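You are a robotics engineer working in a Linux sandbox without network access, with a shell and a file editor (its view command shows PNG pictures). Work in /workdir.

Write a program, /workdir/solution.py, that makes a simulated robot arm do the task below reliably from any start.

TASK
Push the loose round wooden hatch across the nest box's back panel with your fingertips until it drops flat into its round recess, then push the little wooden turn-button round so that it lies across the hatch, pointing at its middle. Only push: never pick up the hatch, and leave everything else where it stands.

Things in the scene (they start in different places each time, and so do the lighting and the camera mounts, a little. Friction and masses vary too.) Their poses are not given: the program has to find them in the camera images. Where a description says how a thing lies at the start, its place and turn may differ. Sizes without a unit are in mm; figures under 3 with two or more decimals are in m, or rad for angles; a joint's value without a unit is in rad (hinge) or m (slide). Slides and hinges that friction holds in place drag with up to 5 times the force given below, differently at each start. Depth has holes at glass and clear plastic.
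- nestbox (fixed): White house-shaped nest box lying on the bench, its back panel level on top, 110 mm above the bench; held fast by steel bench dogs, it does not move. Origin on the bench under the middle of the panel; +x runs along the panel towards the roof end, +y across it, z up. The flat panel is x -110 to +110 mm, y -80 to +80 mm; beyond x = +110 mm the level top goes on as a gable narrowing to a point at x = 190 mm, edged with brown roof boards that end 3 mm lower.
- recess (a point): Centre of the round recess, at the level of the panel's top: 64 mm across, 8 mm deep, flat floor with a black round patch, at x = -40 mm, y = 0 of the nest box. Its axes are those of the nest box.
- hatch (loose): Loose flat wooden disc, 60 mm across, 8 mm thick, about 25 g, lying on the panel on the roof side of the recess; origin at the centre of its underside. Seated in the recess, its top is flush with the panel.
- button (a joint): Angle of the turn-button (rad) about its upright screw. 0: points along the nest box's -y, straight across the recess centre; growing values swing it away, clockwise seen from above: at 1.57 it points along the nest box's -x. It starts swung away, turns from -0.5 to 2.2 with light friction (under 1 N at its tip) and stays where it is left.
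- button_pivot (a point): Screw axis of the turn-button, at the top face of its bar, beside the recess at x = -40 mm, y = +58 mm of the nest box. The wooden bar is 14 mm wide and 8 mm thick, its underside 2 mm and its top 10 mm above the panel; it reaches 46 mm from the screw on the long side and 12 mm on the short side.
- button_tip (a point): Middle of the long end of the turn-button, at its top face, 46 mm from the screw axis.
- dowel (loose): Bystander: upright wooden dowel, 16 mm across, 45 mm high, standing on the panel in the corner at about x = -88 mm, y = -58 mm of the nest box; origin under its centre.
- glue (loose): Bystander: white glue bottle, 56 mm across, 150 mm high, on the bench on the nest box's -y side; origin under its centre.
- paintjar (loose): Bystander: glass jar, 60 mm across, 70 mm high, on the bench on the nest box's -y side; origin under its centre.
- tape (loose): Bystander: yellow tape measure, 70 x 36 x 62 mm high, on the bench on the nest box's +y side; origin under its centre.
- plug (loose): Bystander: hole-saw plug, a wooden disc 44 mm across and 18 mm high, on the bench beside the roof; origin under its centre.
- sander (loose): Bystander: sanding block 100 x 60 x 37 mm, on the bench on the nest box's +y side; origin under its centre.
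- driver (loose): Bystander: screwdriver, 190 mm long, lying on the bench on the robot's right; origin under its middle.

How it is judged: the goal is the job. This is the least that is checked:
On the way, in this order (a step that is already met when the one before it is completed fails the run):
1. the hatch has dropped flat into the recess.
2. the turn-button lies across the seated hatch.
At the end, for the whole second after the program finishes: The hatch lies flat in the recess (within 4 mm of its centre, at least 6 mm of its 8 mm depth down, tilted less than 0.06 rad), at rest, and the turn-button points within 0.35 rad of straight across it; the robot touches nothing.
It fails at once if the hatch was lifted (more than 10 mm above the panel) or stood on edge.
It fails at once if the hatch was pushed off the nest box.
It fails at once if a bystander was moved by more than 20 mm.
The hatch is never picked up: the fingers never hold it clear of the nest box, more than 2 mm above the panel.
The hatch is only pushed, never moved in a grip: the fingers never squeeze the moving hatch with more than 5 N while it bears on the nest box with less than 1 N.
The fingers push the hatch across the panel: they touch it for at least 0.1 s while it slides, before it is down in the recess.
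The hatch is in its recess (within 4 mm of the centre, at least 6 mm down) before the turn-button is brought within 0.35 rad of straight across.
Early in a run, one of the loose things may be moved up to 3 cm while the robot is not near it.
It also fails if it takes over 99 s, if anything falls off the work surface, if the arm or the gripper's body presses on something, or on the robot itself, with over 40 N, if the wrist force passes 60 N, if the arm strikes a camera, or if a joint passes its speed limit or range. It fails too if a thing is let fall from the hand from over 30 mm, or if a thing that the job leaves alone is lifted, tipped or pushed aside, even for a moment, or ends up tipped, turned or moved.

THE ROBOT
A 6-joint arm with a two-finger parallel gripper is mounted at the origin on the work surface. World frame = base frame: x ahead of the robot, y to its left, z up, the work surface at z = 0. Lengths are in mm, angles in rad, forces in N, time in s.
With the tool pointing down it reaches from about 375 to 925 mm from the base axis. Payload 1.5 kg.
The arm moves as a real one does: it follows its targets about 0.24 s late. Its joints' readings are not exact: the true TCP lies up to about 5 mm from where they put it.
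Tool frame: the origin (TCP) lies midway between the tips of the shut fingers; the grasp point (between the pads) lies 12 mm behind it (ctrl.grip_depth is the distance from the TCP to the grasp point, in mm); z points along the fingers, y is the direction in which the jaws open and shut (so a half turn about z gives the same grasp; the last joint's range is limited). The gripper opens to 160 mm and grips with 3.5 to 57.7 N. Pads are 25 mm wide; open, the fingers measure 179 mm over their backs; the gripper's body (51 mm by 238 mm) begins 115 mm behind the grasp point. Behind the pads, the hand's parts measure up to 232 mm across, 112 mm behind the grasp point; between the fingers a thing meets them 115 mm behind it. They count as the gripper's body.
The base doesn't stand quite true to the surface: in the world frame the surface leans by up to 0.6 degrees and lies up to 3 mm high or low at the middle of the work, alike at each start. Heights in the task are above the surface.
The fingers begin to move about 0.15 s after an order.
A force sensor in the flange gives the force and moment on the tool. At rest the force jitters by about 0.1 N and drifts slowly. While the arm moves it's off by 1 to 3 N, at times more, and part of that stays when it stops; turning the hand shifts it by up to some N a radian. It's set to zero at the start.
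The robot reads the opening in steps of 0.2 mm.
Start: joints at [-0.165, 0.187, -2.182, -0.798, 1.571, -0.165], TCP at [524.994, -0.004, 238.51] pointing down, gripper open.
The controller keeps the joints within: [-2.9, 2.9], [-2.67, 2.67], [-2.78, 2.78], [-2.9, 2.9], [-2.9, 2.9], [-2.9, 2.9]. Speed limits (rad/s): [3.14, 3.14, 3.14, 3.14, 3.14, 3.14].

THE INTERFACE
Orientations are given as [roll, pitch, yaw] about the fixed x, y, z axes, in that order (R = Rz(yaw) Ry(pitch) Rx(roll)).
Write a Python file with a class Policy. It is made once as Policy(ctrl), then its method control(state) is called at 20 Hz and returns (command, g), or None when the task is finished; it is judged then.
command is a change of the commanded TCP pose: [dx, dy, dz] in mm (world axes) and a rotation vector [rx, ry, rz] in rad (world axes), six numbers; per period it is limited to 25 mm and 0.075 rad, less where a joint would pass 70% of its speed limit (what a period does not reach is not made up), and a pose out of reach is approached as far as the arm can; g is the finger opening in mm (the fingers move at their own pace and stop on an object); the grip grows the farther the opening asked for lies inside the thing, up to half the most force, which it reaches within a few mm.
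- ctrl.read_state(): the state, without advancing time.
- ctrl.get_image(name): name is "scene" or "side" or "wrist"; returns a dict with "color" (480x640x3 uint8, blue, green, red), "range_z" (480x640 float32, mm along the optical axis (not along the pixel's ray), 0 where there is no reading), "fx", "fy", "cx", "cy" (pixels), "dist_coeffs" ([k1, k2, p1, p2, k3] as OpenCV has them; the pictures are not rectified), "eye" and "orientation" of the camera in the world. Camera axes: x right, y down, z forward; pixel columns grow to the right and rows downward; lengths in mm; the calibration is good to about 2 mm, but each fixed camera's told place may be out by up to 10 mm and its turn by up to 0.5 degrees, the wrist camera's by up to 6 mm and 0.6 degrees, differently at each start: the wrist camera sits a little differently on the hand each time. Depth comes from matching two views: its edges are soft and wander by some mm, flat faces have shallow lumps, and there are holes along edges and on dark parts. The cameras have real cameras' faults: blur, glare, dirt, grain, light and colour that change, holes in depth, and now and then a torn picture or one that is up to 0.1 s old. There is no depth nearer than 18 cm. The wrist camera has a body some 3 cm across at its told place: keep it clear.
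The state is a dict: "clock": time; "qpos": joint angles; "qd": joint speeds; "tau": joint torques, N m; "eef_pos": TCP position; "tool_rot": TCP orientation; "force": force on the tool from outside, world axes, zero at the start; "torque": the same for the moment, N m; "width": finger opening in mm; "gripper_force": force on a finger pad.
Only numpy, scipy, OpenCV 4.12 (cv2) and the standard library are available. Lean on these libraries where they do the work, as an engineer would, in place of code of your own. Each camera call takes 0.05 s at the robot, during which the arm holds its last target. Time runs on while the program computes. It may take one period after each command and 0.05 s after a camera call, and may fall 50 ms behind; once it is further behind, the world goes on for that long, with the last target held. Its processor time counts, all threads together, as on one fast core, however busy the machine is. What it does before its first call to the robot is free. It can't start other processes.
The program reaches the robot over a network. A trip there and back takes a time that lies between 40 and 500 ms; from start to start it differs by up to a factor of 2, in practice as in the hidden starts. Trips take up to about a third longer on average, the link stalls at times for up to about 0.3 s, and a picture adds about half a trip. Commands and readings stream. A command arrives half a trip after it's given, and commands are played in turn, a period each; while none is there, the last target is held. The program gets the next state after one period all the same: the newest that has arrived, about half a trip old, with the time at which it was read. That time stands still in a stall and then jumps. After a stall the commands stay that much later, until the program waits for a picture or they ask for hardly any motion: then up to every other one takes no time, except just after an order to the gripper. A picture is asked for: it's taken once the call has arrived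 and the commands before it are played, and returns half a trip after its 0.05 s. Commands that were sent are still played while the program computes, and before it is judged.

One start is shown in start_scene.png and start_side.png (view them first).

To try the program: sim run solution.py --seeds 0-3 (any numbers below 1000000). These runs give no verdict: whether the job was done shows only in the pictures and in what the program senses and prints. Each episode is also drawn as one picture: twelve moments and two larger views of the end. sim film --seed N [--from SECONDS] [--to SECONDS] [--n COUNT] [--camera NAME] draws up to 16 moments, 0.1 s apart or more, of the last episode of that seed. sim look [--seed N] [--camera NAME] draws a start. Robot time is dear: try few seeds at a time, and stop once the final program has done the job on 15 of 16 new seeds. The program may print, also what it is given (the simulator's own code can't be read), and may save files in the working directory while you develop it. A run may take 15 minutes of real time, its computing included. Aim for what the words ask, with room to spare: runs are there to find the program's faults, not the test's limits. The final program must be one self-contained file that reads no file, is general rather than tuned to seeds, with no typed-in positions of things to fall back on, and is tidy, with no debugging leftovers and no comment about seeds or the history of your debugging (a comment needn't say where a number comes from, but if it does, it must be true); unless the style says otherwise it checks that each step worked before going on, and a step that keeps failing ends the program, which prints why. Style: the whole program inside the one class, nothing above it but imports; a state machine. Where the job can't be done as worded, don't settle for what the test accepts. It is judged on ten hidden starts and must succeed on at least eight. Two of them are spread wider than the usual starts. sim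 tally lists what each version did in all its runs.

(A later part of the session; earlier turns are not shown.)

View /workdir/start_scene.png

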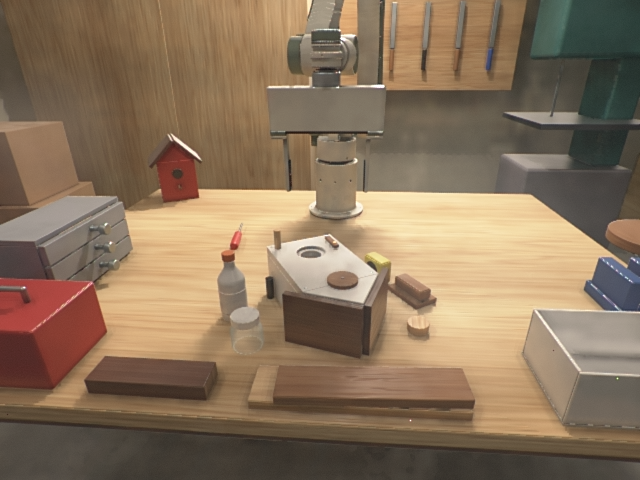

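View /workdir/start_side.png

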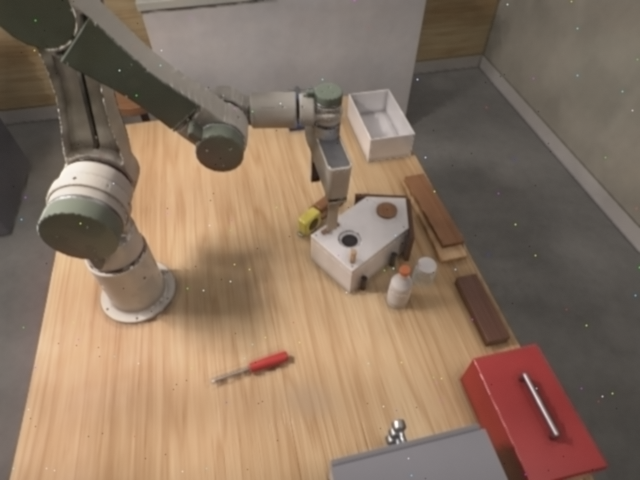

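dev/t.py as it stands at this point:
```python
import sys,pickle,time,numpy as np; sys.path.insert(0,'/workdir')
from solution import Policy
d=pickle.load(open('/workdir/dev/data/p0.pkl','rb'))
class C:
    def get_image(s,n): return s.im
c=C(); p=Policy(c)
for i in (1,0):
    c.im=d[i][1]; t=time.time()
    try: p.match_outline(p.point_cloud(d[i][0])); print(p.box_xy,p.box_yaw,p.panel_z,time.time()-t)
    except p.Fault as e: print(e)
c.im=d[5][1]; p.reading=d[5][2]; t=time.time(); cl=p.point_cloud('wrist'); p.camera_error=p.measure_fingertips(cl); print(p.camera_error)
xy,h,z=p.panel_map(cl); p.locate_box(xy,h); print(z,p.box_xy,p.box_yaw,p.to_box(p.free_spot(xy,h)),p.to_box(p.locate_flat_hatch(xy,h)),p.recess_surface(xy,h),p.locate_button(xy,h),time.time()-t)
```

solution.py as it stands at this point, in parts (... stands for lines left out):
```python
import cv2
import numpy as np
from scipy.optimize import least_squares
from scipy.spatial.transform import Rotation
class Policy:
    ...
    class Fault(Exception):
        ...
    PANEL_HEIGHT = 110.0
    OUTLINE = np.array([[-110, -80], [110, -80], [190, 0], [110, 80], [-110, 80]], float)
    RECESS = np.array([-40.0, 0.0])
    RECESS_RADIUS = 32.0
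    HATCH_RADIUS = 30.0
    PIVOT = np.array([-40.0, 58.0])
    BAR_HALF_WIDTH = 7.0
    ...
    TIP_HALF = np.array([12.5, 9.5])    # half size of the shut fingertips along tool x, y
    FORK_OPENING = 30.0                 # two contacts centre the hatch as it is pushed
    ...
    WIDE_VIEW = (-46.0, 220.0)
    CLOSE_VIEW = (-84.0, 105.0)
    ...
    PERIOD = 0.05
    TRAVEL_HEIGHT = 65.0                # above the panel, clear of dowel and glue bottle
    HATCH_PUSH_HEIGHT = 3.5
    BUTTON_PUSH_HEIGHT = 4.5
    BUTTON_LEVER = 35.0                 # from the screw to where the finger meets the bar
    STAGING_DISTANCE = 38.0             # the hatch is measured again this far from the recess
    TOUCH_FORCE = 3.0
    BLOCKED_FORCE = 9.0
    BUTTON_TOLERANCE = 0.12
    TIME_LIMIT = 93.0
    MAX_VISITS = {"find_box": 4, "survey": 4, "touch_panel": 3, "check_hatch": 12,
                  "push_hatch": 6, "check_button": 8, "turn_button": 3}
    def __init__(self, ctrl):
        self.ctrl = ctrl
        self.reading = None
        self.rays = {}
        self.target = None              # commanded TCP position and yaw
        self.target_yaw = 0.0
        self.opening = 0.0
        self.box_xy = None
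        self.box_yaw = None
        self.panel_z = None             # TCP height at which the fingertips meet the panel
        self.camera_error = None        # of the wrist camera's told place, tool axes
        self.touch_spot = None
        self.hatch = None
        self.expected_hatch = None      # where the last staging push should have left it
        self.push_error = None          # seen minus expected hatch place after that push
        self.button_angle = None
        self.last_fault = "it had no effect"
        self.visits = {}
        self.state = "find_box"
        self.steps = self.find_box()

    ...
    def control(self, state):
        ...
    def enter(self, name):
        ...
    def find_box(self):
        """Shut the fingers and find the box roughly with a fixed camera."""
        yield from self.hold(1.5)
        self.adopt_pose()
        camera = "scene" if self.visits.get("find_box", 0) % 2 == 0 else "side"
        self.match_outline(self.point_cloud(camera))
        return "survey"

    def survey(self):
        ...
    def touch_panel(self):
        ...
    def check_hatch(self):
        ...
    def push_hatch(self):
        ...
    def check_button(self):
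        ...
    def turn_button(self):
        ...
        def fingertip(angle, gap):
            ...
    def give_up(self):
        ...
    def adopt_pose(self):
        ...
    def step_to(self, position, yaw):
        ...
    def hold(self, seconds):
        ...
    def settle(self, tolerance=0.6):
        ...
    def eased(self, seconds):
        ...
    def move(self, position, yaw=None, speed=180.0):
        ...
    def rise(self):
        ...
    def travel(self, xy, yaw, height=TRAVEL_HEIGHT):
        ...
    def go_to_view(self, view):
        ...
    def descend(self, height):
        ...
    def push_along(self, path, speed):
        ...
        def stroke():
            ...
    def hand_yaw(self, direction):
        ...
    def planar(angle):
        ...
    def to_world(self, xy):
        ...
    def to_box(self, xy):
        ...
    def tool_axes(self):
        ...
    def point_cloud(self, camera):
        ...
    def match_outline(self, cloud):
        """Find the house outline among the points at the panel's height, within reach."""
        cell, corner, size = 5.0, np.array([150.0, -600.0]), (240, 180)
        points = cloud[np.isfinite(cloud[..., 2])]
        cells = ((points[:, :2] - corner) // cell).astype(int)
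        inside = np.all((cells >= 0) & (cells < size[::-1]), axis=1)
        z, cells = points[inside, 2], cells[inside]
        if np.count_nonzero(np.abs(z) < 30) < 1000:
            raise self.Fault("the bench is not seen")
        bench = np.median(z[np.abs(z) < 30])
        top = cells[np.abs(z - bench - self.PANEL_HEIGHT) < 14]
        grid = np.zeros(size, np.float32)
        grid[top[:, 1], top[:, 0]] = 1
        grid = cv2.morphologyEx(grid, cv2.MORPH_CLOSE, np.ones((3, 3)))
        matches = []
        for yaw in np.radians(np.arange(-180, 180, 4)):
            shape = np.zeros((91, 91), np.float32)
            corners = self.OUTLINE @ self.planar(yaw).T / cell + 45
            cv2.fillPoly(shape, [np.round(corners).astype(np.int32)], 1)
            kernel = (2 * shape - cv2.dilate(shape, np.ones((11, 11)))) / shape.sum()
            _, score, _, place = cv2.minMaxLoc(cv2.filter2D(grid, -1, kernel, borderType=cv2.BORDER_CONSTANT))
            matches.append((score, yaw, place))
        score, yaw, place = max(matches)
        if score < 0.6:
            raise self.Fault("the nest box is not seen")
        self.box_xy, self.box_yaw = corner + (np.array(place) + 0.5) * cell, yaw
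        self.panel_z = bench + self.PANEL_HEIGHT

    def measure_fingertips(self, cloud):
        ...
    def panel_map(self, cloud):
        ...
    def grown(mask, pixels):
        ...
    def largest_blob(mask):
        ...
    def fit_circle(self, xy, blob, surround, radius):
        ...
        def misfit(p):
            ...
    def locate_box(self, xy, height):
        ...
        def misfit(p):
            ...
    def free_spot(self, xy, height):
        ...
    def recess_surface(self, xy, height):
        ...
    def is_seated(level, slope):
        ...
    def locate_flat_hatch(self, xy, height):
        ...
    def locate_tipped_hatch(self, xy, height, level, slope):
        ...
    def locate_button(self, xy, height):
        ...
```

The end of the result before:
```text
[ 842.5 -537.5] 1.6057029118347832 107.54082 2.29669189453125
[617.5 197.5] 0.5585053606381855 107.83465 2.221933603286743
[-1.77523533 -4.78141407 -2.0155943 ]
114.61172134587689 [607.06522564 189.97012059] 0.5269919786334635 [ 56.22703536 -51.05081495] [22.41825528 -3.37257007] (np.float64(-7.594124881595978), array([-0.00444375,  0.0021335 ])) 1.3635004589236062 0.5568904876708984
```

```bash
cd /workdir; python3 - <<'E'
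s=open('solution.py').read()
s=s.replace('''        camera = "scene" if self.visits.get("find_box", 0) % 2 == 0 else "side"
        self.match_outline(self.point_cloud(camera))''','''        self.match_outline(self.point_cloud("scene"))''')
s=s.replace("roughly with a fixed camera","roughly with the scene camera")
s=s.replace("        self.ctrl = ctrl\n","        cv2.setNumThreads(1)\n        self.ctrl = ctrl\n")
s=s.replace("cell, corner, size = 5.0, np.array([150.0, -600.0]), (240, 180)","cell, corner, size = 8.0, np.array([200.0, -560.0]), (140, 110)")
s=s.replace("np.arange(-180, 180, 4)","np.arange(-180, 180, 5)").replace("(91, 91)","(57, 57)").replace("cell + 45","cell + 28").replace("np.ones((11, 11))","np.ones((7, 7))")
s=s.replace('''            _, score, _, place = cv2.minMaxLoc(cv2.filter2D(grid, -1, kernel, borderType=cv2.BORDER_CONSTANT))
''','''            scores = cv2.filter2D(grid, -1, kernel, borderType=cv2.BORDER_CONSTANT)
            _, score, _, place = cv2.minMaxLoc(scores, reachable)
''')
s=s.replace('''        matches = []
''','''        centres = corner + np.indices(size)[::-1].transpose(1, 2, 0) * cell
        reachable = (np.linalg.norm(centres, axis=2) < 900).astype(np.uint8)
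        matches = []
''')
open('solution.py','w').write(s)
E
sed -i 's/for i in (1,0)/for i in (0,)/' dev/t.py; python3 dev/t.py; cat solution.py dev/wrap.txt > dev/dbg.py; sim run dev/dbg.py --seeds 0
```

```text
[612. 196.] 0.5235987755982988 107.93852 1.195688009262085
[-1.77523533 -4.78141407 -2.0155943 ]
114.59043395061654 [607.06456863 189.97124966] 0.5270246365783737 [ 56.2253681 -51.0539575] [22.41098758 -3.37014231] (np.float64(-7.606872231025991), array([-0.00455211,  0.00237655])) 1.362996561231756 0.5634465217590332
seed 0: ran (55.08 s, 0.46 s of it while the program computed)
  peaks (forces smoothed over 0.04 s; joint_speed as a share of its limit): {'wrist_N': 32.73, 'joint_speed': 0.22}
  printed:
    1.2 find_box [548. -92.] -0.524 122.13601
    survey: the arm did not reach its target
    6.1 survey ?
    7.3 survey [541.08 -82.7 ] -0.587 114.177 [-2.93  0.94 -2.59] [136.43  24.02]
    16.0 touch_panel 114.60615451057546
    19.1 check_hatch [540.58 -82.94] -0.589 [66.12  9.15] None [-inf   0.   0.]
    27.7 push_hatch 
    30.4 check_hatch [540.73 -84.36] -0.594 [-1.32  4.78] [ 1.69 -0.62] [-inf   0.   0.]
    39.2 push_hatch 
    41.5 check_hatch [540.73 -84.36] -0.594 None [ 1.69 -0.62] [ 0.03  0.26 -0.11]
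    42.6 check_button 1.603 [0.03 0.09 0.21]
    50.5 turn_button 
    Done: hatch seated, button -0.01 rad from straight across.
    52.6 check_button -0.011 [ 0.07  0.19 -0.16]
    /workdir/dev/data/r1.pkl
seed 0 drawn, picture: /workdir/pics/film_2_0.png
1 run
```

View /workdir/pics/film_2_0.png

```bash
cd /workdir; python3 -c "import matplotlib" ; cat > dev/tr.py <<'E'
import pickle,sys,numpy as np
np.set_printoptions(precision=1,suppress=True,linewidth=200)
d=pickle.load(open(sys.argv[1],'rb')); a,b,k=map(float,sys.argv[2:5])
for r in [r for r in d['tr'] if a<=r[1]<=b][::int(k)]:
    v=np.array(r[2:]); print(f'{r[0][:8]} {r[1]:.2f}',v[:3],v[3:6]-v[:3],'z %.1f'%v[5],v[6:9],round(v[9],1))
E
python3 dev/tr.py dev/data/r1.pkl 0 13.5 4; python3 dev/tr.py dev/data/r1.pkl 13.5 17 1;  python3 dev/tr.py dev/data/r1.pkl 17 52 5
```

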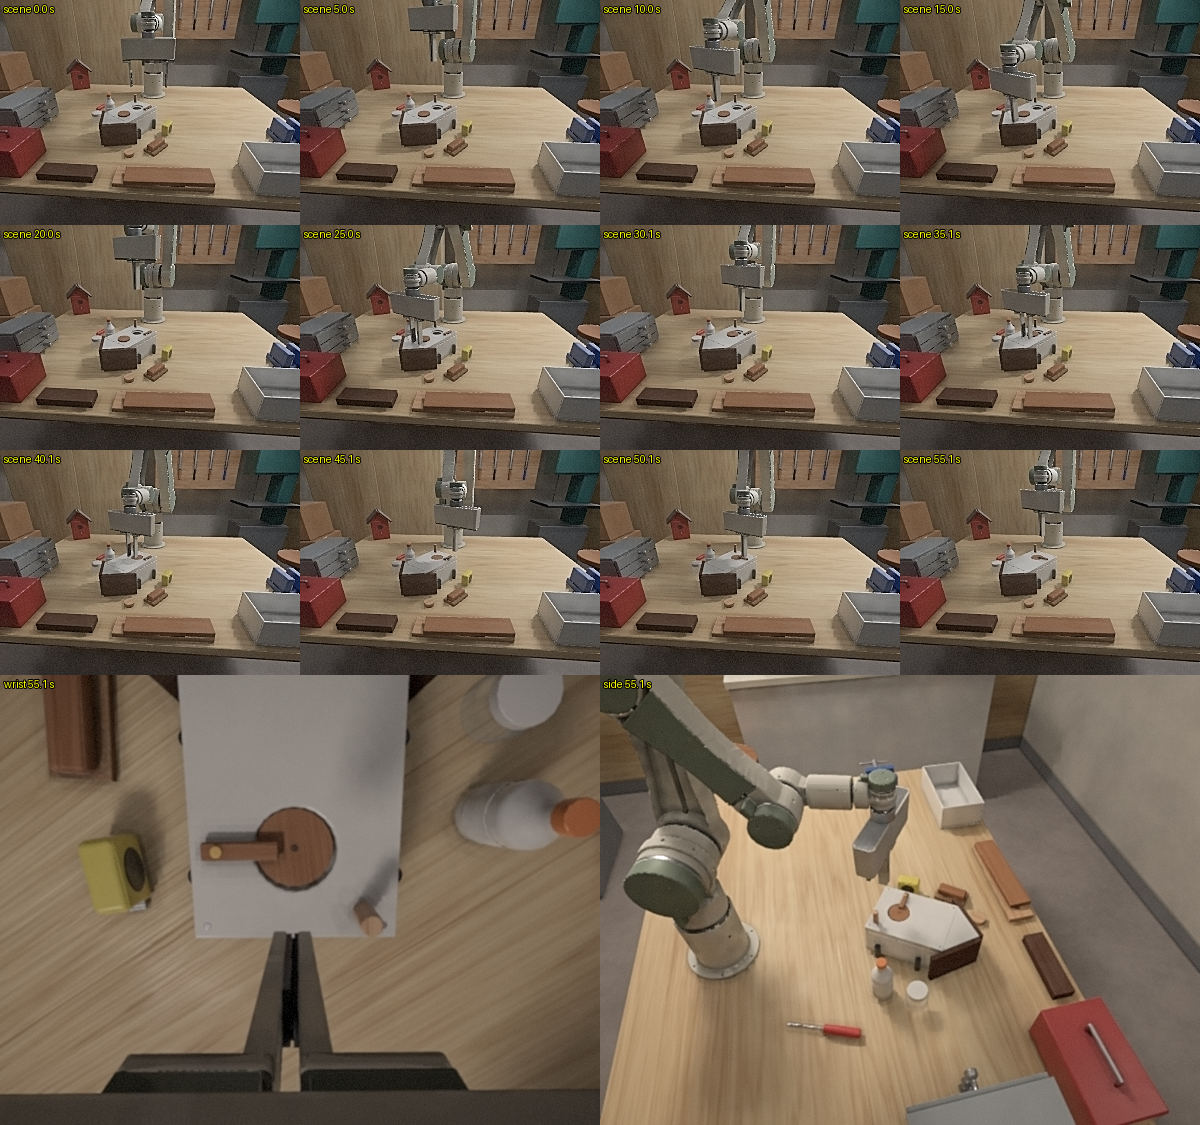

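```text
survey 1.24 [518.6   0.3 232.2] [ 0.1  0.8 -1.2] z 231.0 [-0.2 -0.1 -0.4] 4.1
survey 2.40 [516.1 -16.5 258.8] [  2.6  17.5 -27.8] z 231.0 [ 0.   0.3 -0.4] 0.5
survey 2.72 [511.8 -44.8 303.7] [  6.9  45.8 -72.8] z 231.0 [ 0.   0.3 -0.5] 0.5
survey 2.89 [508.6 -66.  337.3] [  10.1   67.  -106.3] z 231.0 [ 0.2 -0.4 -0.6] 0.5
survey 3.11 [508.2 -69.  342.1] [ 12.5  63.  -96.7] z 245.4 [ 1.   1.7 -1.4] 0.5
survey 3.26 [508.2 -69.  342.1] [ 11.3  48.1 -72.7] z 269.4 [ 1.1  0.8 -1.2] 0.5
survey 3.42 [508.2 -69.  342.1] [  9.6  26.4 -37.6] z 304.6 [ 1.1 -0.8  0.1] 0.5
survey 3.68 [508.2 -69.  342.1] [ 6.6  3.5 -0.2] z 341.9 [ 2.2 -1.1  0.5] 0.5
survey 3.82 [508.2 -69.  342.1] [5.5 0.8 3.7] z 345.8 [ 2.8 -1.1 -0.4] 0.5
survey 4.11 [508.2 -69.  342.1] [ 5.9 -0.5  6.4] z 348.6 [ 2.3 -0.6 -0.5] 0.5
survey 4.22 [508.2 -69.  342.1] [ 6.1 -0.7  6.9] z 349.0 [ 2.5 -1.  -0.5] 0.5
survey 4.42 [508.2 -69.  342.1] [ 6.2 -0.9  7.3] z 349.5 [ 2.4 -0.6 -0.8] 0.5
survey 4.67 [508.2 -69.  342.1] [ 6.3 -1.   7.5] z 349.6 [ 2.2 -0.7 -1.1] 0.5
survey 4.91 [508.2 -69.  342.1] [ 6.3 -1.   7.5] z 349.7 [ 2.6 -1.  -1.1] 0.5
survey 5.12 [508.2 -69.  342.1] [ 6.3 -1.   7.5] z 349.7 [ 2.2 -0.9 -0.7] 0.5
survey 5.22 [508.2 -69.  342.1] [ 6.3 -1.   7.5] z 349.7 [ 2.2 -1.  -0.6] 0.5
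survey 5.47 [508.2 -69.  342.1] [ 6.3 -1.   7.5] z 349.7 [ 2.1 -1.  -0.8] 0.5
survey 5.70 [508.2 -69.  342.1] [ 6.3 -1.   7.5] z 349.7 [ 1.9 -0.7 -0.8] 0.5
survey 5.87 [508.2 -69.  342.1] [ 6.3 -1.   7.5] z 349.7 [ 2.2 -0.9 -0.6] 0.5
survey 6.11 [512.9 -69.8 347.8] [ 1.6 -0.3  1.9] z 349.7 [ 2.2 -1.2 -0.5] 0.5
survey 6.22 [508.2 -69.  342.1] [ 6.3 -1.   7.5] z 349.7 [ 2.1 -0.9 -0.8] 0.5
survey 6.50 [508.2 -69.  342.1] [ 6.3 -1.   7.5] z 349.7 [ 2.5 -0.6 -0.7] 0.5
survey 6.62 [508.2 -69.  342.1] [ 6.3 -1.   7.5] z 349.7 [ 1.9 -0.9 -0.7] 0.5
survey 6.87 [508.2 -69.  342.1] [ 5.2 -1.   6.4] z 348.5 [ 2.4 -0.7  0. ] 0.5
survey 7.08 [508.2 -69.  342.1] [ 0.6 -0.   0.9] z 343.0 [ 2.2 -1.1 -0.6] 0.5
touch_pa 7.28 [508.7 -69.2 341.6] [-0.2  0.2  1. ] z 342.6 [ 2.6 -0.9 -0.6] 0.5
touch_pa 8.26 [521.3 -74.7 328.7] [-13.1   5.7  13.4] z 342.1 [ 3.2 -0.9 -0.3] 0.5
touch_pa 8.60 [548.1 -86.3 301.4] [-39.9  17.3  40.7] z 342.1 [ 2.7 -1.  -0.2] 0.5
touch_pa 8.71 [ 583.4 -101.6  265.4] [-75.3  32.6  76.8] z 342.1 [ 2.9 -1.2 -0.5] 0.5
touch_pa 8.91 [ 619.7 -117.3  228.4] [-109.3   47.4  112.5] z 340.8 [ 2.4 -1.6  0.4] 0.5
touch_pa 9.19 [ 649.3 -130.1  198.2] [-120.4   52.3  123.8] z 322.0 [ 1.8 -2.   0.3] 0.5
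touch_pa 9.33 [ 665.8 -137.3  181.4] [-118.4   51.4  121.1] z 302.5 [ 3.  -1.  -0.5] 0.5
touch_pa 9.57 [ 668.  -138.2  176.3] [-84.3  36.4  87.9] z 264.3 [ 4.1 -1.7 -0.3] 0.5
touch_pa 9.78 [ 668.  -138.2  157.2] [-57.8  25.   80.5] z 237.7 [ 2.1 -1.3  0.4] 0.5
touch_pa 10.01 [ 668.  -138.2  135.5] [-27.1  11.4  67.8] z 203.2 [ 2.1 -0.7 -1.5] 0.5
touch_pa 10.15 [ 668.  -138.2  129.2] [-12.6   5.   57.7] z 186.9 [ 3.2 -0.9 -1.2] 0.5
touch_pa 10.38 [ 668.  -138.2  129.2] [-1.7  0.7 49.3] z 178.4 [ 2.7 -1.2  0.4] 0.5
touch_pa 10.56 [ 668.  -138.2  129.2] [ 1.2 -0.4 39.1] z 168.3 [ 2.8 -1.3  0.9] 0.5
touch_pa 10.78 [ 668.  -138.2  129.2] [-0.5  0.2 13.4] z 142.6 [ 2.  -1.9 -0.5] 0.5
touch_pa 10.89 [ 668.  -138.2  129.2] [-0.7  0.2  5.2] z 134.4 [ 2.7 -1.6 -0.5] 0.5
touch_pa 11.21 [ 668.  -138.2  129. ] [ 0.4 -0.2  1.4] z 130.4 [ 2.4 -1.3 -0.7] 0.5
touch_pa 11.40 [ 668.  -138.2  126.2] [ 0.2 -0.2  3.5] z 129.7 [ 2.  -1.5 -0.1] 0.5
touch_pa 11.57 [ 668.  -138.2  122.3] [ 0.1 -0.1  7.1] z 129.4 [ 2.4 -1.2 -0.5] 0.5
touch_pa 11.81 [ 668.  -138.2  121.2] [ 0.  -0.1  8.1] z 129.2 [ 2.4 -1.3 -0.5] 0.5
touch_pa 12.00 [ 668.  -138.2  121.2] [ 0.2 -0.1  7.2] z 128.4 [ 2.7 -1.4 -0.3] 0.5
touch_pa 12.18 [ 668.  -138.2  121.2] [-0.1 -0.   4.6] z 125.8 [ 2.6 -1.6 -0.6] 0.5
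touch_pa 12.38 [ 668.  -138.2  121.2] [-0.1 -0.   1.3] z 122.5 [ 2.2 -0.8  0. ] 0.5
touch_pa 12.59 [ 668.  -138.2  120.9] [ 0.  -0.   0.6] z 121.4 [ 2.4 -0.9 -0.3] 0.5
touch_pa 12.72 [ 668.  -138.2  120.3] [ 0.1 -0.1  1.1] z 121.4 [ 2.6 -0.9 -0.6] 0.5
touch_pa 12.99 [ 668.  -138.2  119.7] [ 0.  -0.1  1.6] z 121.2 [ 2.9 -1.3  0.3] 0.5
touch_pa 13.20 [ 668.  -138.2  119.1] [ 0.  -0.1  2.1] z 121.2 [ 3.  -1.1  0.1] 0.5
touch_pa 13.38 [ 668.  -138.2  118.5] [ 0.  -0.1  2.4] z 120.9 [ 2.8 -1.2 -0.3] 0.5
touch_pa 13.54 [ 668.  -138.2  118. ] [-0.  -0.   2.4] z 120.4 [ 2.2 -1.2 -0. ] 0.5
touch_pa 13.59 [ 668.  -138.2  117.9] [-0.  -0.   2.4] z 120.3 [ 2.5 -1.1 -0.2] 0.5
touch_pa 13.64 [ 668.  -138.2  117.7] [-0.  -0.   2.4] z 120.1 [ 2.6 -1.6 -0.5] 0.5
touch_pa 13.71 [ 668.  -138.2  117.6] [-0.  -0.   2.4] z 119.9 [ 2.6 -1.5  0. ] 0.5
touch_pa 13.76 [ 668.  -138.2  117.4] [-0.  -0.   2.4] z 119.8 [ 2.5 -1.3 -0.3] 0.5
touch_pa 13.81 [ 668.  -138.2  117.3] [ 0.  -0.   2.4] z 119.7 [ 2.2 -1.3 -0.1] 0.5
touch_pa 13.86 [ 668.  -138.2  117.1] [ 0.  -0.   2.4] z 119.5 [ 2.3 -1.5 -0.2] 0.5
touch_pa 13.90 [ 668.  -138.2  117. ] [ 0.  -0.   2.4] z 119.4 [ 2.3 -1.2  0.1] 0.5
touch_pa 13.95 [ 668.  -138.2  116.8] [ 0.  -0.   2.4] z 119.2 [ 2.1 -1.  -0. ] 0.5
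touch_pa 14.00 [ 668.  -138.2  116.7] [ 0.  -0.   2.4] z 119.1 [ 2.6 -1.  -0. ] 0.5
touch_pa 14.05 [ 668.  -138.2  116.5] [ 0.  -0.   2.4] z 118.9 [ 2.1 -0.9 -0.1] 0.5
touch_pa 14.06 [ 668.  -138.2  116.4] [ 0.  -0.   2.5] z 118.9 [ 2.3 -0.9 -0. ] 0.5
touch_pa 14.06 [ 668.  -138.2  116.2] [ 0.  -0.   2.7] z 118.9 [ 2.3 -0.9 -0. ] 0.5
touch_pa 14.09 [ 668.  -138.2  116.1] [ 0.  -0.   2.7] z 118.8 [ 2.3 -1.2 -0.3] 0.5
touch_pa 14.14 [ 668.  -138.2  115.9] [ 0.  -0.   2.7] z 118.7 [ 2.5 -1.1 -0.5] 0.5
touch_pa 14.19 [ 668.  -138.2  115.8] [ 0.  -0.   2.7] z 118.5 [ 2.4 -1.4  0. ] 0.5
touch_pa 14.24 [ 668.  -138.2  115.6] [ 0.  -0.   2.7] z 118.4 [ 2.5 -1.   0.1] 0.5
touch_pa 14.37 [ 668.  -138.2  115.5] [ 0.  -0.   2.5] z 118.0 [ 2.1 -1.1  0.1] 0.5
touch_pa 14.42 [ 668.  -138.2  115.3] [ 0.  -0.   2.5] z 117.8 [ 2.5 -0.8  0.2] 0.5
touch_pa 14.50 [ 668.  -138.2  115.2] [ 0.  -0.   2.4] z 117.6 [ 2.4 -1.  -0. ] 0.5
touch_pa 14.55 [ 668.  -138.2  115. ] [ 0.  -0.1  2.4] z 117.4 [ 2.2 -1.3  0. ] 0.5
touch_pa 14.60 [ 668.  -138.2  114.9] [ 0.  -0.   2.4] z 117.3 [ 2.5 -1.   0.1] 0.5
touch_pa 14.65 [ 668.  -138.2  114.7] [ 0.  -0.   2.4] z 117.1 [ 2.4 -1.5 -0.3] 0.5
touch_pa 14.70 [ 668.  -138.2  114.6] [ 0.  -0.   2.4] z 117.0 [ 2.6 -1.6  0. ] 0.5
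touch_pa 14.75 [ 668.  -138.2  114.4] [ 0.  -0.   2.4] z 116.8 [ 2.2 -1.6 -0.2] 0.5
touch_pa 14.80 [ 668.  -138.2  114.3] [ 0.  -0.   2.4] z 116.7 [ 2.4 -1.5 -0.4] 0.5
touch_pa 14.85 [ 668.  -138.2  114.1] [ 0.  -0.   2.4] z 116.5 [ 2.5 -1.7 -0.2] 0.5
touch_pa 14.88 [ 668.  -138.2  114. ] [ 0.  -0.   2.5] z 116.5 [ 2.6 -1.4 -0.3] 0.5
touch_pa 14.93 [ 668.  -138.2  113.8] [ 0.  -0.   2.5] z 116.3 [ 2.8 -1.5 -0.4] 0.5
touch_pa 14.97 [ 668.  -138.2  113.7] [ 0.  -0.1  2.5] z 116.2 [ 2.6 -1.3 -0.3] 0.5
touch_pa 15.03 [ 668.  -138.2  113.5] [ 0.  -0.   2.5] z 116.0 [ 2.4 -1.5 -0.2] 0.5
touch_pa 15.05 [ 668.  -138.2  113.4] [ 0.  -0.   2.6] z 115.9 [ 2.6 -1.6  0.1] 0.5
touch_pa 15.09 [ 668.  -138.2  113.2] [ 0.  -0.   2.6] z 115.8 [ 2.3 -1.3  0.1] 0.5
touch_pa 15.14 [ 668.  -138.2  113.1] [ 0.  -0.   2.6] z 115.7 [ 2.2 -1.2 -0.3] 0.5
touch_pa 15.19 [ 668.  -138.2  112.9] [ 0.  -0.   2.6] z 115.5 [ 2.6 -1.1 -0.1] 0.5
touch_pa 15.25 [ 668.  -138.2  112.8] [ 0.  -0.   2.6] z 115.3 [ 2.5 -1.3  0.2] 0.5
touch_pa 15.30 [ 668.  -138.2  112.6] [ 0.  -0.   2.6] z 115.2 [ 2.6 -1.6 -0.2] 0.5
touch_pa 15.35 [ 668.  -138.2  112.5] [ 0.  -0.   2.6] z 115.0 [ 2.5 -1.8  0.1] 0.5
touch_pa 15.40 [ 668.  -138.2  112.3] [ 0.  -0.   2.6] z 114.9 [ 2.4 -1.5 -0.2] 0.5
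touch_pa 15.44 [ 668.  -138.2  112.2] [ 0.  -0.   2.6] z 114.8 [ 2.2 -1.5 -0.1] 0.5
touch_pa 15.44 [ 668.  -138.2  112. ] [ 0.  -0.   2.7] z 114.8 [ 2.2 -1.5 -0.1] 0.5
touch_pa 15.49 [ 668.  -138.2  111.9] [ 0.  -0.1  2.8] z 114.6 [ 1.7 -1.3  0.9] 0.5
touch_pa 15.54 [ 668.  -138.2  111.7] [ 0.  -0.1  2.9] z 114.6 [ 0.7 -1.1  1.8] 0.5
touch_pa 15.59 [ 668.  -138.2  112.3] [ 0.  -0.1  2.3] z 114.6 [-0.6 -0.9  3.3] 0.5
touch_pa 15.72 [ 668.  -138.2  113.7] [ 0.  -0.1  0.8] z 114.6 [-4.1  0.6  8.4] 0.5
touch_pa 15.77 [ 668.  -138.2  115.7] [ 0.1 -0.1 -1.2] z 114.6 [-5.2  0.6  9.8] 0.5
touch_pa 15.82 [ 668.  -138.2  117.7] [ 0.1 -0.1 -3.2] z 114.6 [-6.4  1.1 11.1] 0.5
touch_pa 15.91 [ 668.  -138.2  119.2] [ 0.1 -0.1 -4.7] z 114.5 [-8.9  2.3 13.8] 0.5
touch_pa 15.96 [ 668.  -138.2  119.7] [ 0.1 -0.1 -5.2] z 114.5 [-9.8  2.2 15.1] 0.5
check_ha 16.01 [ 668.  -138.2  121.2] [ 0.1 -0.1 -6.7] z 114.5 [-10.8   2.7  16.5] 0.5
check_ha 16.03 [ 668.  -138.2  125.4] [  0.1  -0.1 -10.9] z 114.5 [-11.4   2.6  17.4] 0.5
check_ha 16.08 [ 668.  -138.2  132.1] [  0.1  -0.1 -17.6] z 114.5 [-12.5   2.8  18.4] 0.5
check_ha 16.13 [ 668.  -138.2  140.4] [  0.1  -0.1 -25.9] z 114.5 [-13.8   3.4  20. ] 0.5
check_ha 16.18 [ 668.  -138.2  149.7] [  0.1  -0.1 -35.2] z 114.5 [-14.9   3.7  21.2] 0.5
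check_ha 16.23 [ 668.  -138.2  158.9] [  0.1  -0.1 -44.4] z 114.5 [-15.7   4.3  22.6] 0.5
check_ha 16.30 [ 668.  -138.2  167.3] [  0.1  -0.1 -52.8] z 114.5 [-17.1   4.3  24.3] 0.5
check_ha 16.35 [ 668.  -138.2  173.9] [  0.1  -0.1 -59.4] z 114.5 [-17.8   4.8  25.3] 0.5
check_ha 16.40 [ 668.  -138.2  178.1] [  0.1  -0.1 -63.7] z 114.5 [-18.    4.6  25. ] 0.5
check_ha 16.40 [ 668.  -138.2  179.6] [  0.1  -0.1 -65.1] z 114.5 [-18.    4.6  25. ] 0.5
check_ha 16.49 [ 667.4 -138.   180.1] [  0.6  -0.3 -65.6] z 114.5 [-9.3  2.  14.9] 0.5
check_ha 16.54 [ 665.8 -137.1  181.7] [  2.2  -1.1 -67.1] z 114.6 [ 1.5 -1.1  2.4] 0.5
check_ha 16.59 [ 663.  -135.8  184.3] [  4.4  -2.4 -69.6] z 114.7 [ 2.3 -1.8 -0.7] 0.5
check_ha 16.63 [ 659.2 -133.9  187.8] [  7.7  -4.  -72.8] z 115.1 [ 2.1 -1.2 -0.9] 0.5
check_ha 16.68 [ 654.4 -131.6  192.4] [ 12.5  -6.2 -76.2] z 116.2 [ 2.1 -0.8 -1.1] 0.5
check_ha 16.73 [ 648.7 -128.8  197.7] [ 18.2  -9.2 -79.8] z 117.9 [ 2.6 -0.8 -0.8] 0.5
check_ha 16.78 [ 642.1 -125.5  203.9] [ 24.6 -12.4 -83.3] z 120.7 [ 2.4 -1.6 -1.7] 0.5
check_ha 16.84 [ 634.7 -121.9  210.8] [ 31.8 -15.8 -85.1] z 125.8 [ 3.1 -1.  -1.7] 0.5
check_ha 16.89 [ 626.7 -118.   218.4] [ 40.1 -19.9 -86.2] z 132.2 [ 3.3 -1.7 -1.7] 0.5
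check_ha 16.94 [ 618.1 -113.8  226.4] [ 49.4 -24.4 -86.3] z 140.1 [ 2.3 -1.8 -1.6] 0.5
check_ha 16.99 [ 609.1 -109.4  234.9] [ 59.2 -29.  -86.2] z 148.7 [ 2.9 -1.7 -0.3] 0.5
check_ha 17.05 [ 599.7 -104.8  243.6] [ 69.2 -33.8 -85.3] z 158.3 [ 3.1 -1.6  0.2] 0.5
check_ha 17.30 [552.7 -81.7 287.8] [ 113.7  -56.1 -108.8] z 179.0 [ 2.8 -1.6 -1.1] 0.5
check_ha 17.52 [516.4 -63.9 321.9] [ 134.   -66.3 -127.6] z 194.2 [ 3.1 -0.8 -1.9] 0.5
check_ha 17.76 [502.8 -57.2 334.6] [ 113.9  -56.1 -106.5] z 228.1 [ 2.6 -1.5 -1.1] 0.5
check_ha 18.06 [502.8 -57.2 334.6] [ 60.1 -29.4 -53.7] z 280.9 [ 2.  -1.2 -0.7] 0.5
check_ha 18.27 [502.8 -57.2 334.6] [ 31.1 -15.2 -27. ] z 307.6 [ 2.7 -1.1 -1.4] 0.5
check_ha 18.47 [502.8 -57.2 334.6] [10.4 -5.  -6.9] z 327.7 [ 2.5 -1.1 -0.5] 0.5
check_ha 18.79 [502.8 -57.2 334.6] [ 0.5 -0.4 -1. ] z 333.6 [ 2.8 -1.4 -0.7] 0.5
check_ha 19.02 [502.8 -57.2 334.6] [ 0.  -0.1 -0.6] z 334.0 [ 2.8 -1.8 -0.7] 0.5
push_hat 20.00 [516.1 -64.6 319.8] [-13.4   7.4  14.7] z 334.5 [ 3.  -1.3 -0.6] 0.5
push_hat 20.23 [551.  -84.1 281.1] [-48.3  26.9  53.5] z 334.5 [ 3.1 -1.5 -0.8] 0.5
push_hat 20.49 [ 594.1 -108.1  233.2] [-90.6  50.8 101. ] z 334.2 [ 1.9 -1.1 -0.4] 10.1
push_hat 20.76 [ 628.9 -127.5  194.4] [-108.2   61.3  121.3] z 315.7 [ 1.6 -1.1 -0.5] 29.9
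push_hat 21.01 [ 642.2 -135.   179.6] [-88.5  49.9  97.5] z 277.1 [ 2.2 -1.3 -1.3] 29.9
push_hat 21.24 [ 642.2 -135.   163.5] [-54.3  31.2  76.3] z 239.8 [ 2.9 -1.2  0.1] 29.9
push_hat 21.48 [ 642.2 -135.   135.9] [-22.2  12.8  65.1] z 201.0 [ 2.5 -1.4 -0.3] 29.9
push_hat 21.76 [ 642.2 -135.   129.6] [-3.4  2.1 50.3] z 179.9 [ 2.5 -0.3 -0.2] 29.9
push_hat 21.99 [ 642.2 -135.   129.6] [ 1.4 -0.1 43. ] z 172.6 [ 2.4 -1.2  1.1] 29.9
push_hat 22.15 [ 642.2 -135.   129.6] [ 0.2  0.1 25.2] z 154.8 [ 2.  -0.7 -0.7] 29.9
push_hat 22.36 [ 642.2 -135.   129.6] [-0.6  0.2  5.6] z 135.2 [ 1.9 -0.2 -0.5] 29.9
push_hat 22.76 [ 642.2 -135.   129.2] [ 0.3 -0.1  1.3] z 130.5 [ 1.8 -0.8 -0.2] 29.9
push_hat 22.96 [ 642.2 -135.   125.4] [ 0.2 -0.1  4.5] z 130.0 [ 1.9 -0.5 -0.3] 29.9
push_hat 23.23 [ 642.2 -135.   120.4] [ 0.  -0.   9.3] z 129.7 [ 2.  -0.6 -0.2] 29.9
push_hat 23.48 [ 642.2 -135.   118.1] [ 0.1 -0.  11. ] z 129.1 [ 2.3 -1.3 -0.1] 29.9
push_hat 23.77 [ 642.2 -135.   118.1] [ 0.1 -0.   7.8] z 125.9 [ 2.1 -1.1 -0. ] 29.9
push_hat 24.02 [ 642.2 -135.   118.1] [-0.1  0.   3.1] z 121.2 [ 2.  -0.7 -0.9] 29.9
push_hat 24.06 [ 642.2 -135.   118.1] [-0.1  0.   2.4] z 120.5 [ 2.3 -1.1 -0.9] 29.9
push_hat 24.50 [ 640.2 -133.8  118.1] [ 2.1 -1.2  0.2] z 118.3 [ 2.4 -1.5 -0.2] 29.9
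push_hat 24.75 [ 634.3 -130.6  118.1] [ 8.  -4.4  0.1] z 118.2 [ 2.1 -1.1 -0. ] 29.9
push_hat 24.95 [ 625.3 -125.6  118.1] [17.  -9.4  0. ] z 118.1 [ 2.6 -1.3 -0.2] 29.9
push_hat 25.25 [ 614.2 -119.5  118.1] [ 25.5 -14.6  -0.9] z 117.2 [ 2.6 -1.6 -0.5] 29.9
push_hat 25.52 [ 602.4 -113.   118.1] [ 31.9 -18.2  -0. ] z 118.1 [ 2.5 -1.1 -0.5] 29.9
push_hat 25.66 [ 591.3 -106.9  118.1] [ 38.5 -21.4   0.1] z 118.2 [ 2.5 -0.8 -0.6] 29.9
push_hat 25.99 [ 582.3 -102.   118.1] [ 33.8 -18.6   0.2] z 118.3 [ 2.1 -1.3 -0.1] 29.9
push_hat 26.17 [576.4 -98.7 118.1] [ 31.7 -17.4   0.2] z 118.3 [ 2.1 -1.1 -0.7] 29.9
push_hat 26.47 [574.3 -97.6 118.1] [ 23.3 -12.8   0.2] z 118.3 [ 3.1 -1.4 -0.3] 29.9
push_hat 26.73 [574.3 -97.6 118.1] [13.1 -7.2  0.1] z 118.2 [ 2.5 -1.4 -0.4] 29.9
push_hat 26.92 [574.3 -97.6 118.1] [ 7.  -3.8  0.1] z 118.2 [ 2.4 -1.  -0.7] 29.9
push_hat 27.18 [574.3 -97.6 118.1] [ 1.7 -0.9  0.1] z 118.2 [ 2.6 -1.1 -0.4] 29.9
push_hat 27.51 [576.5 -98.8 118.1] [-2.   1.1  0. ] z 118.2 [ 3.1 -0.5 -0.3] 29.9
check_ha 27.76 [ 578.7 -100.   123. ] [-4.3  2.3 -4.9] z 118.1 [ 2.6 -0.7 -0.6] 29.9
check_ha 27.93 [ 578.7 -100.   161.6] [ -4.4   2.4 -43.5] z 118.1 [ 2.4 -1.2 -0.4] 29.9
check_ha 28.25 [577.5 -99.3 180. ] [ -0.5   0.8 -61.2] z 118.8 [ 2.3 -1.2 -0.8] 29.9
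check_ha 28.42 [541.4 -78.  193.4] [ 36.8 -20.9 -74.5] z 118.9 [ 2.2 -0.6  0.1] 29.9
check_ha 28.71 [488.6 -46.8 213. ] [ 90.1 -52.9 -66.8] z 146.2 [ 2.4 -0.6 -0.7] 29.9
check_ha 29.01 [470.7 -36.3 219.6] [108.7 -63.7 -42.5] z 177.1 [ 2.8 -0.8  0.2] 29.9
check_ha 29.23 [470.7 -36.3 219.6] [ 96.9 -58.6 -37.2] z 182.4 [ 3.6 -2.7 -1.5] 2.9
check_ha 29.50 [470.7 -36.3 219.6] [ 51.3 -30.8 -18.3] z 201.3 [1.9 0.  0. ] 0.5
check_ha 29.72 [470.7 -36.3 219.6] [14.7 -8.7 -3.5] z 216.1 [ 1.5 -0.6 -0.5] 0.5
check_ha 29.93 [470.7 -36.3 219.6] [ 2.9 -1.8  0.2] z 219.8 [ 2.7 -1.1 -0.6] 0.5
check_ha 30.15 [470.7 -36.3 219.6] [ 0.5 -0.5 -0.5] z 219.1 [ 2.7 -1.7 -0.1] 0.5
push_hat 31.10 [487.2 -45.7 213.7] [-16.4   9.4   5.9] z 219.6 [ 2.9 -1.3  0.2] 0.5
push_hat 31.48 [537.8 -74.7 195.7] [-67.   38.4  23.9] z 219.6 [ 3.2 -1.2 -0.1] 0.5
push_hat 31.72 [578.7 -98.1 181.1] [-107.6   61.9   38.1] z 219.2 [ 2.1 -0.8  0. ] 6.0
push_hat 31.82 [ 582.9 -100.6  173.3] [-107.    62.    44.1] z 217.5 [ 2.4 -0.5  0.2] 23.6
push_hat 32.24 [ 582.9 -100.6  145.7] [-52.3  30.5  51.4] z 197.1 [ 1.5 -0.6 -0.9] 29.9
push_hat 32.47 [ 582.9 -100.6  129.6] [-20.2  12.   56.1] z 185.7 [ 1.7 -1.1  0.4] 29.9
push_hat 32.66 [ 582.9 -100.6  129.6] [-4.8  2.8 49.5] z 179.1 [ 3.1 -1.5 -0.3] 29.9
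push_hat 32.87 [ 582.9 -100.6  129.6] [ 0.3  0.4 40.3] z 170.0 [ 2.6 -1.2  0.6] 29.9
push_hat 33.21 [ 582.9 -100.6  129.6] [-0.7  0.2  6.2] z 135.8 [ 2.7 -0.4 -0.9] 29.9
push_hat 33.41 [ 582.9 -100.6  129.6] [ 0.3 -0.1  1.6] z 131.2 [ 2.6 -0.7 -0.3] 29.9
push_hat 33.71 [ 582.9 -100.6  128.1] [ 0.3 -0.1  2.1] z 130.2 [ 2.2 -0.8 -0.2] 29.9
push_hat 33.99 [ 582.9 -100.6  123.3] [0.1 0.  6.4] z 129.7 [ 2.3 -1.1 -0.3] 29.9
push_hat 34.24 [ 582.9 -100.6  119. ] [ 0.1  0.  10.6] z 129.6 [ 2.3 -0.8  0.1] 29.9
push_hat 34.38 [ 582.9 -100.6  118.1] [ 0.1 -0.1 10.7] z 128.8 [ 2.2 -1.2  0.2] 29.9
push_hat 34.75 [ 582.9 -100.6  118.1] [-0.  -0.1  5.1] z 123.2 [ 2.4 -0.8  0.2] 29.9
push_hat 34.92 [ 582.9 -100.6  118.1] [-0.1 -0.   2.6] z 120.8 [ 2.7 -1.  -0.2] 29.9
push_hat 35.23 [ 582.8 -100.5  118.1] [ 0.  -0.1  0.3] z 118.4 [ 2.3 -0.9 -0.5] 29.9
push_hat 35.49 [581.6 -99.9 118.1] [ 1.4 -0.8  0.1] z 118.2 [ 2.3 -1.1 -0.6] 29.9
push_hat 35.68 [579.  -98.6 118.1] [ 3.9 -2.1  0.1] z 118.2 [ 1.9 -1.2 -0.7] 29.9
push_hat 36.00 [575.3 -96.7 118.1] [ 7.3 -3.9 -0.1] z 118.0 [ 2.  -1.1  0.3] 29.9
push_hat 36.20 [570.7 -94.4 118.1] [10.7 -5.8 -0.8] z 117.3 [ 2.4 -1.2  0. ] 29.9
push_hat 36.49 [565.5 -91.7 118.1] [13.4 -7.2 -0.1] z 118.0 [ 1.9 -1.  -0.6] 29.9
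push_hat 36.73 [560.  -88.9 118.1] [15.6 -8.   0. ] z 118.1 [ 2.1 -1.1 -0.6] 29.9
push_hat 36.91 [554.6 -86.1 118.1] [18.2 -9.3  0. ] z 118.1 [ 3.  -0.9 -0.6] 29.9
push_hat 37.17 [549.6 -83.6 118.1] [19.5 -9.9  0. ] z 118.2 [ 2.5 -1.4 -0.3] 29.9
push_hat 37.49 [545.3 -81.4 118.1] [17.1 -8.7  0.1] z 118.2 [ 2.3 -1.6 -0.6] 29.9
push_hat 37.75 [542.  -79.8 118.1] [14.8 -7.5  0.1] z 118.2 [ 2.6 -1.5 -0.1] 29.9
push_hat 37.97 [540.  -78.7 118.1] [12.4 -6.3  0.1] z 118.2 [ 2.1 -1.  -0.7] 29.9
push_hat 38.15 [539.3 -78.4 118.1] [ 9.6 -4.9  0.1] z 118.2 [ 2.4 -1.5 -0.3] 29.9
push_hat 38.48 [539.3 -78.4 118.1] [ 4.4 -2.2  0. ] z 118.1 [ 2.6 -1.  -0.2] 29.9
push_hat 38.73 [539.3 -78.4 118.1] [ 1.8 -0.9  0. ] z 118.1 [ 2.6 -0.6 -0.4] 29.9
push_hat 38.99 [540.4 -78.9 118.1] [-0.8  0.4  0. ] z 118.1 [ 2.3 -0.5 -0.4] 29.9
check_ha 39.23 [543.7 -80.6 119.4] [-4.4  2.2 -1.2] z 118.1 [ 2.1 -0.3 -0.5] 29.9
check_ha 39.50 [543.7 -80.6 153.2] [ -4.4   2.3 -35.1] z 118.1 [ 2.1 -0.5 -0.2] 29.9
check_ha 39.75 [543.7 -80.6 179.6] [ -3.1   1.9 -61. ] z 118.6 [ 2.2 -0.8 -0.3] 29.9
check_ha 39.99 [512.6 -62.1 196.8] [ 29.4 -17.3 -77. ] z 119.7 [ 2.6 -0.6 -2.1] 29.9
check_ha 40.25 [472.6 -38.2 218.8] [ 71.1 -41.9 -67.8] z 151.0 [ 1.4 -1.  -0.1] 29.9
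check_ha 40.39 [471.1 -37.4 219.6] [ 73.8 -43.1 -49.6] z 170.1 [ 1.6 -0.7  0.4] 29.9
check_ha 40.65 [471.1 -37.4 219.6] [ 57.5 -35.3 -33.3] z 186.3 [ 3.2 -2.  -0.5] 1.9
check_ha 40.99 [471.1 -37.4 219.6] [ 8.9 -5.4 -2.8] z 216.8 [ 1.7 -1.3  0.2] 0.5
check_ha 41.23 [471.1 -37.4 219.6] [ 1.3 -1.1 -0.6] z 219.0 [ 2.9 -1.7 -0.7] 0.5
check_ha 41.42 [471.1 -37.4 219.6] [ 0.2 -0.4 -0.6] z 219.0 [ 3.3 -1.2 -0.4] 0.5
check_bu 42.48 [471.1 -37.4 219.6] [ 0. -0.  0.] z 219.6 [ 3.4 -1.4 -0.9] 0.5
turn_but 43.56 [484.4 -16.2 207.9] [-13.2 -21.2  11.7] z 219.6 [ 3.1 -1.  -0.3] 0.5
turn_but 43.83 [512.9  29.3 182.8] [-41.7 -66.7  36.8] z 219.6 [ 3.1 -1.2 -0.5] 0.5
turn_but 44.07 [516.5  35.1 173.3] [-44.8 -71.   45.8] z 219.2 [ 2.3 -2.5 -0. ] 0.5
turn_but 44.30 [516.5  35.1 145.7] [-38.4 -60.6  67. ] z 212.8 [ 1.4 -2.5 -0.4] 0.5
turn_but 44.58 [516.5  35.1 129.6] [-14.3 -23.7  62.6] z 192.2 [ 3.  -0.8 -0.7] 0.5
turn_but 44.78 [516.5  35.1 129.6] [-2.7 -4.1 50.5] z 180.2 [ 2.6 -0.5 -0.3] 0.5
turn_but 45.00 [516.5  35.1 129.6] [ 1.3 -1.1 37.1] z 166.7 [ 2.9 -1.2  0.5] 0.5
turn_but 45.25 [516.5  35.1 129.6] [ 0.6 -0.7 10.8] z 140.4 [ 2.6 -0.9 -0.9] 0.5
turn_but 45.48 [516.5  35.1 129.6] [ 0.5 -0.3  1.8] z 131.4 [ 2.2 -1.6 -0.3] 0.5
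turn_but 45.81 [516.5  35.1 127.9] [ 0.3 -0.   2.3] z 130.2 [ 2.5 -1.4 -0.1] 0.5
turn_but 46.02 [516.5  35.1 122.7] [ 0.1 -0.   7.1] z 129.8 [ 2.8 -1.2 -0.1] 0.5
turn_but 46.32 [516.5  35.1 119.2] [ 0.1  0.  10.4] z 129.6 [ 2.5 -1.6 -0.2] 0.5
turn_but 46.52 [516.5  35.1 119.1] [0.1 0.  9.1] z 128.2 [ 2.9 -1.1 -0.6] 0.5
turn_but 46.80 [516.5  35.1 119.1] [-0.1  0.   3.8] z 123.0 [ 2.8 -1.1 -0. ] 0.5
turn_but 47.05 [516.5  35.1 119.1] [-0.1  0.   0.6] z 119.7 [ 2.5 -1.  -0.6] 0.5
turn_but 47.31 [515.8  34.1 119.1] [0.8 0.9 0.2] z 119.3 [ 2.7 -0.9 -0.1] 0.5
turn_but 47.58 [513.1  30.5 119.1] [3.3 4.6 0.1] z 119.2 [ 2.6 -0.9  0.1] 0.5
turn_but 47.82 [508.4  24.8 119.1] [ 8.1 10.3  0. ] z 119.1 [ 2.5 -1.1 -0.1] 0.5
turn_but 48.01 [503.   16.8 119.1] [13.  18.3 -0.2] z 118.9 [ 2.6 -0.9 -0.4] 0.5
turn_but 48.33 [499.8   6.6 119.1] [13.8 24.9 -0.3] z 118.8 [ 2.4 -1.4 -0.1] 0.5
turn_but 48.58 [499.7  -4.1 119.1] [ 9.8 30.3  0. ] z 119.1 [ 3.8  0.1 -1.1] 0.5
turn_but 48.71 [502.3 -13.3 119.1] [ 4.4 36.3  0. ] z 119.1 [ 3.4  0.1 -0.4] 0.5
turn_but 49.08 [506.  -19.8 119.1] [-5.8 28.6 -0.2] z 118.9 [1.  0.3 0.6] 0.5
turn_but 49.26 [508.8 -23.3 119.1] [-9.5 24.3 -0.3] z 118.9 [0.  0.5 0.4] 0.5
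turn_but 49.53 [509.6 -24.1 119.1] [-8.8 14.2  0.2] z 119.3 [ 0.5 -0.3 -1.4] 0.5
turn_but 49.80 [509.6 -24.1 119.1] [-5.   6.   0.1] z 119.2 [ 0.4 -1.1 -0.8] 0.5
turn_but 50.02 [509.6 -24.1 119.1] [-2.1  2.   0. ] z 119.2 [ 0.  -1.5 -0.2] 0.5
turn_but 50.29 [507.1 -22.5 119.1] [ 2.1 -1.6  0. ] z 119.1 [-0.5 -1.9  0.3] 0.5
check_bu 50.58 [504.6 -20.8 123.9] [ 4.8 -3.4 -4.8] z 119.1 [-1.5 -1.6  1.4] 0.5
check_bu 50.73 [504.6 -20.8 161.9] [  4.8  -3.4 -42.8] z 119.1 [-2.2 -1.7  1.4] 0.5
check_bu 51.02 [503.  -21.6 181.6] [  6.4  -1.5 -62. ] z 119.6 [ 2.7 -1.8 -0.1] 0.5
check_bu 51.23 [472.8 -36.5 217.6] [ 32.8  15.2 -97.2] z 120.4 [ 2.6 -0.9 -0.9] 0.5
check_bu 51.58 [471.1 -37.4 219.6] [ 33.7  16.7 -61.8] z 157.8 [ 3.  -1.1 -0.4] 0.5
check_bu 51.83 [471.1 -37.4 219.6] [ 29.6  15.9 -38.7] z 180.9 [ 3.4 -0.7 -1.8] 0.5
Traceback (most recent call last):
  File "<string>", line 1, in <module>
    import matplotlib
ModuleNotFoundError: No module named 'matplotlib'
```

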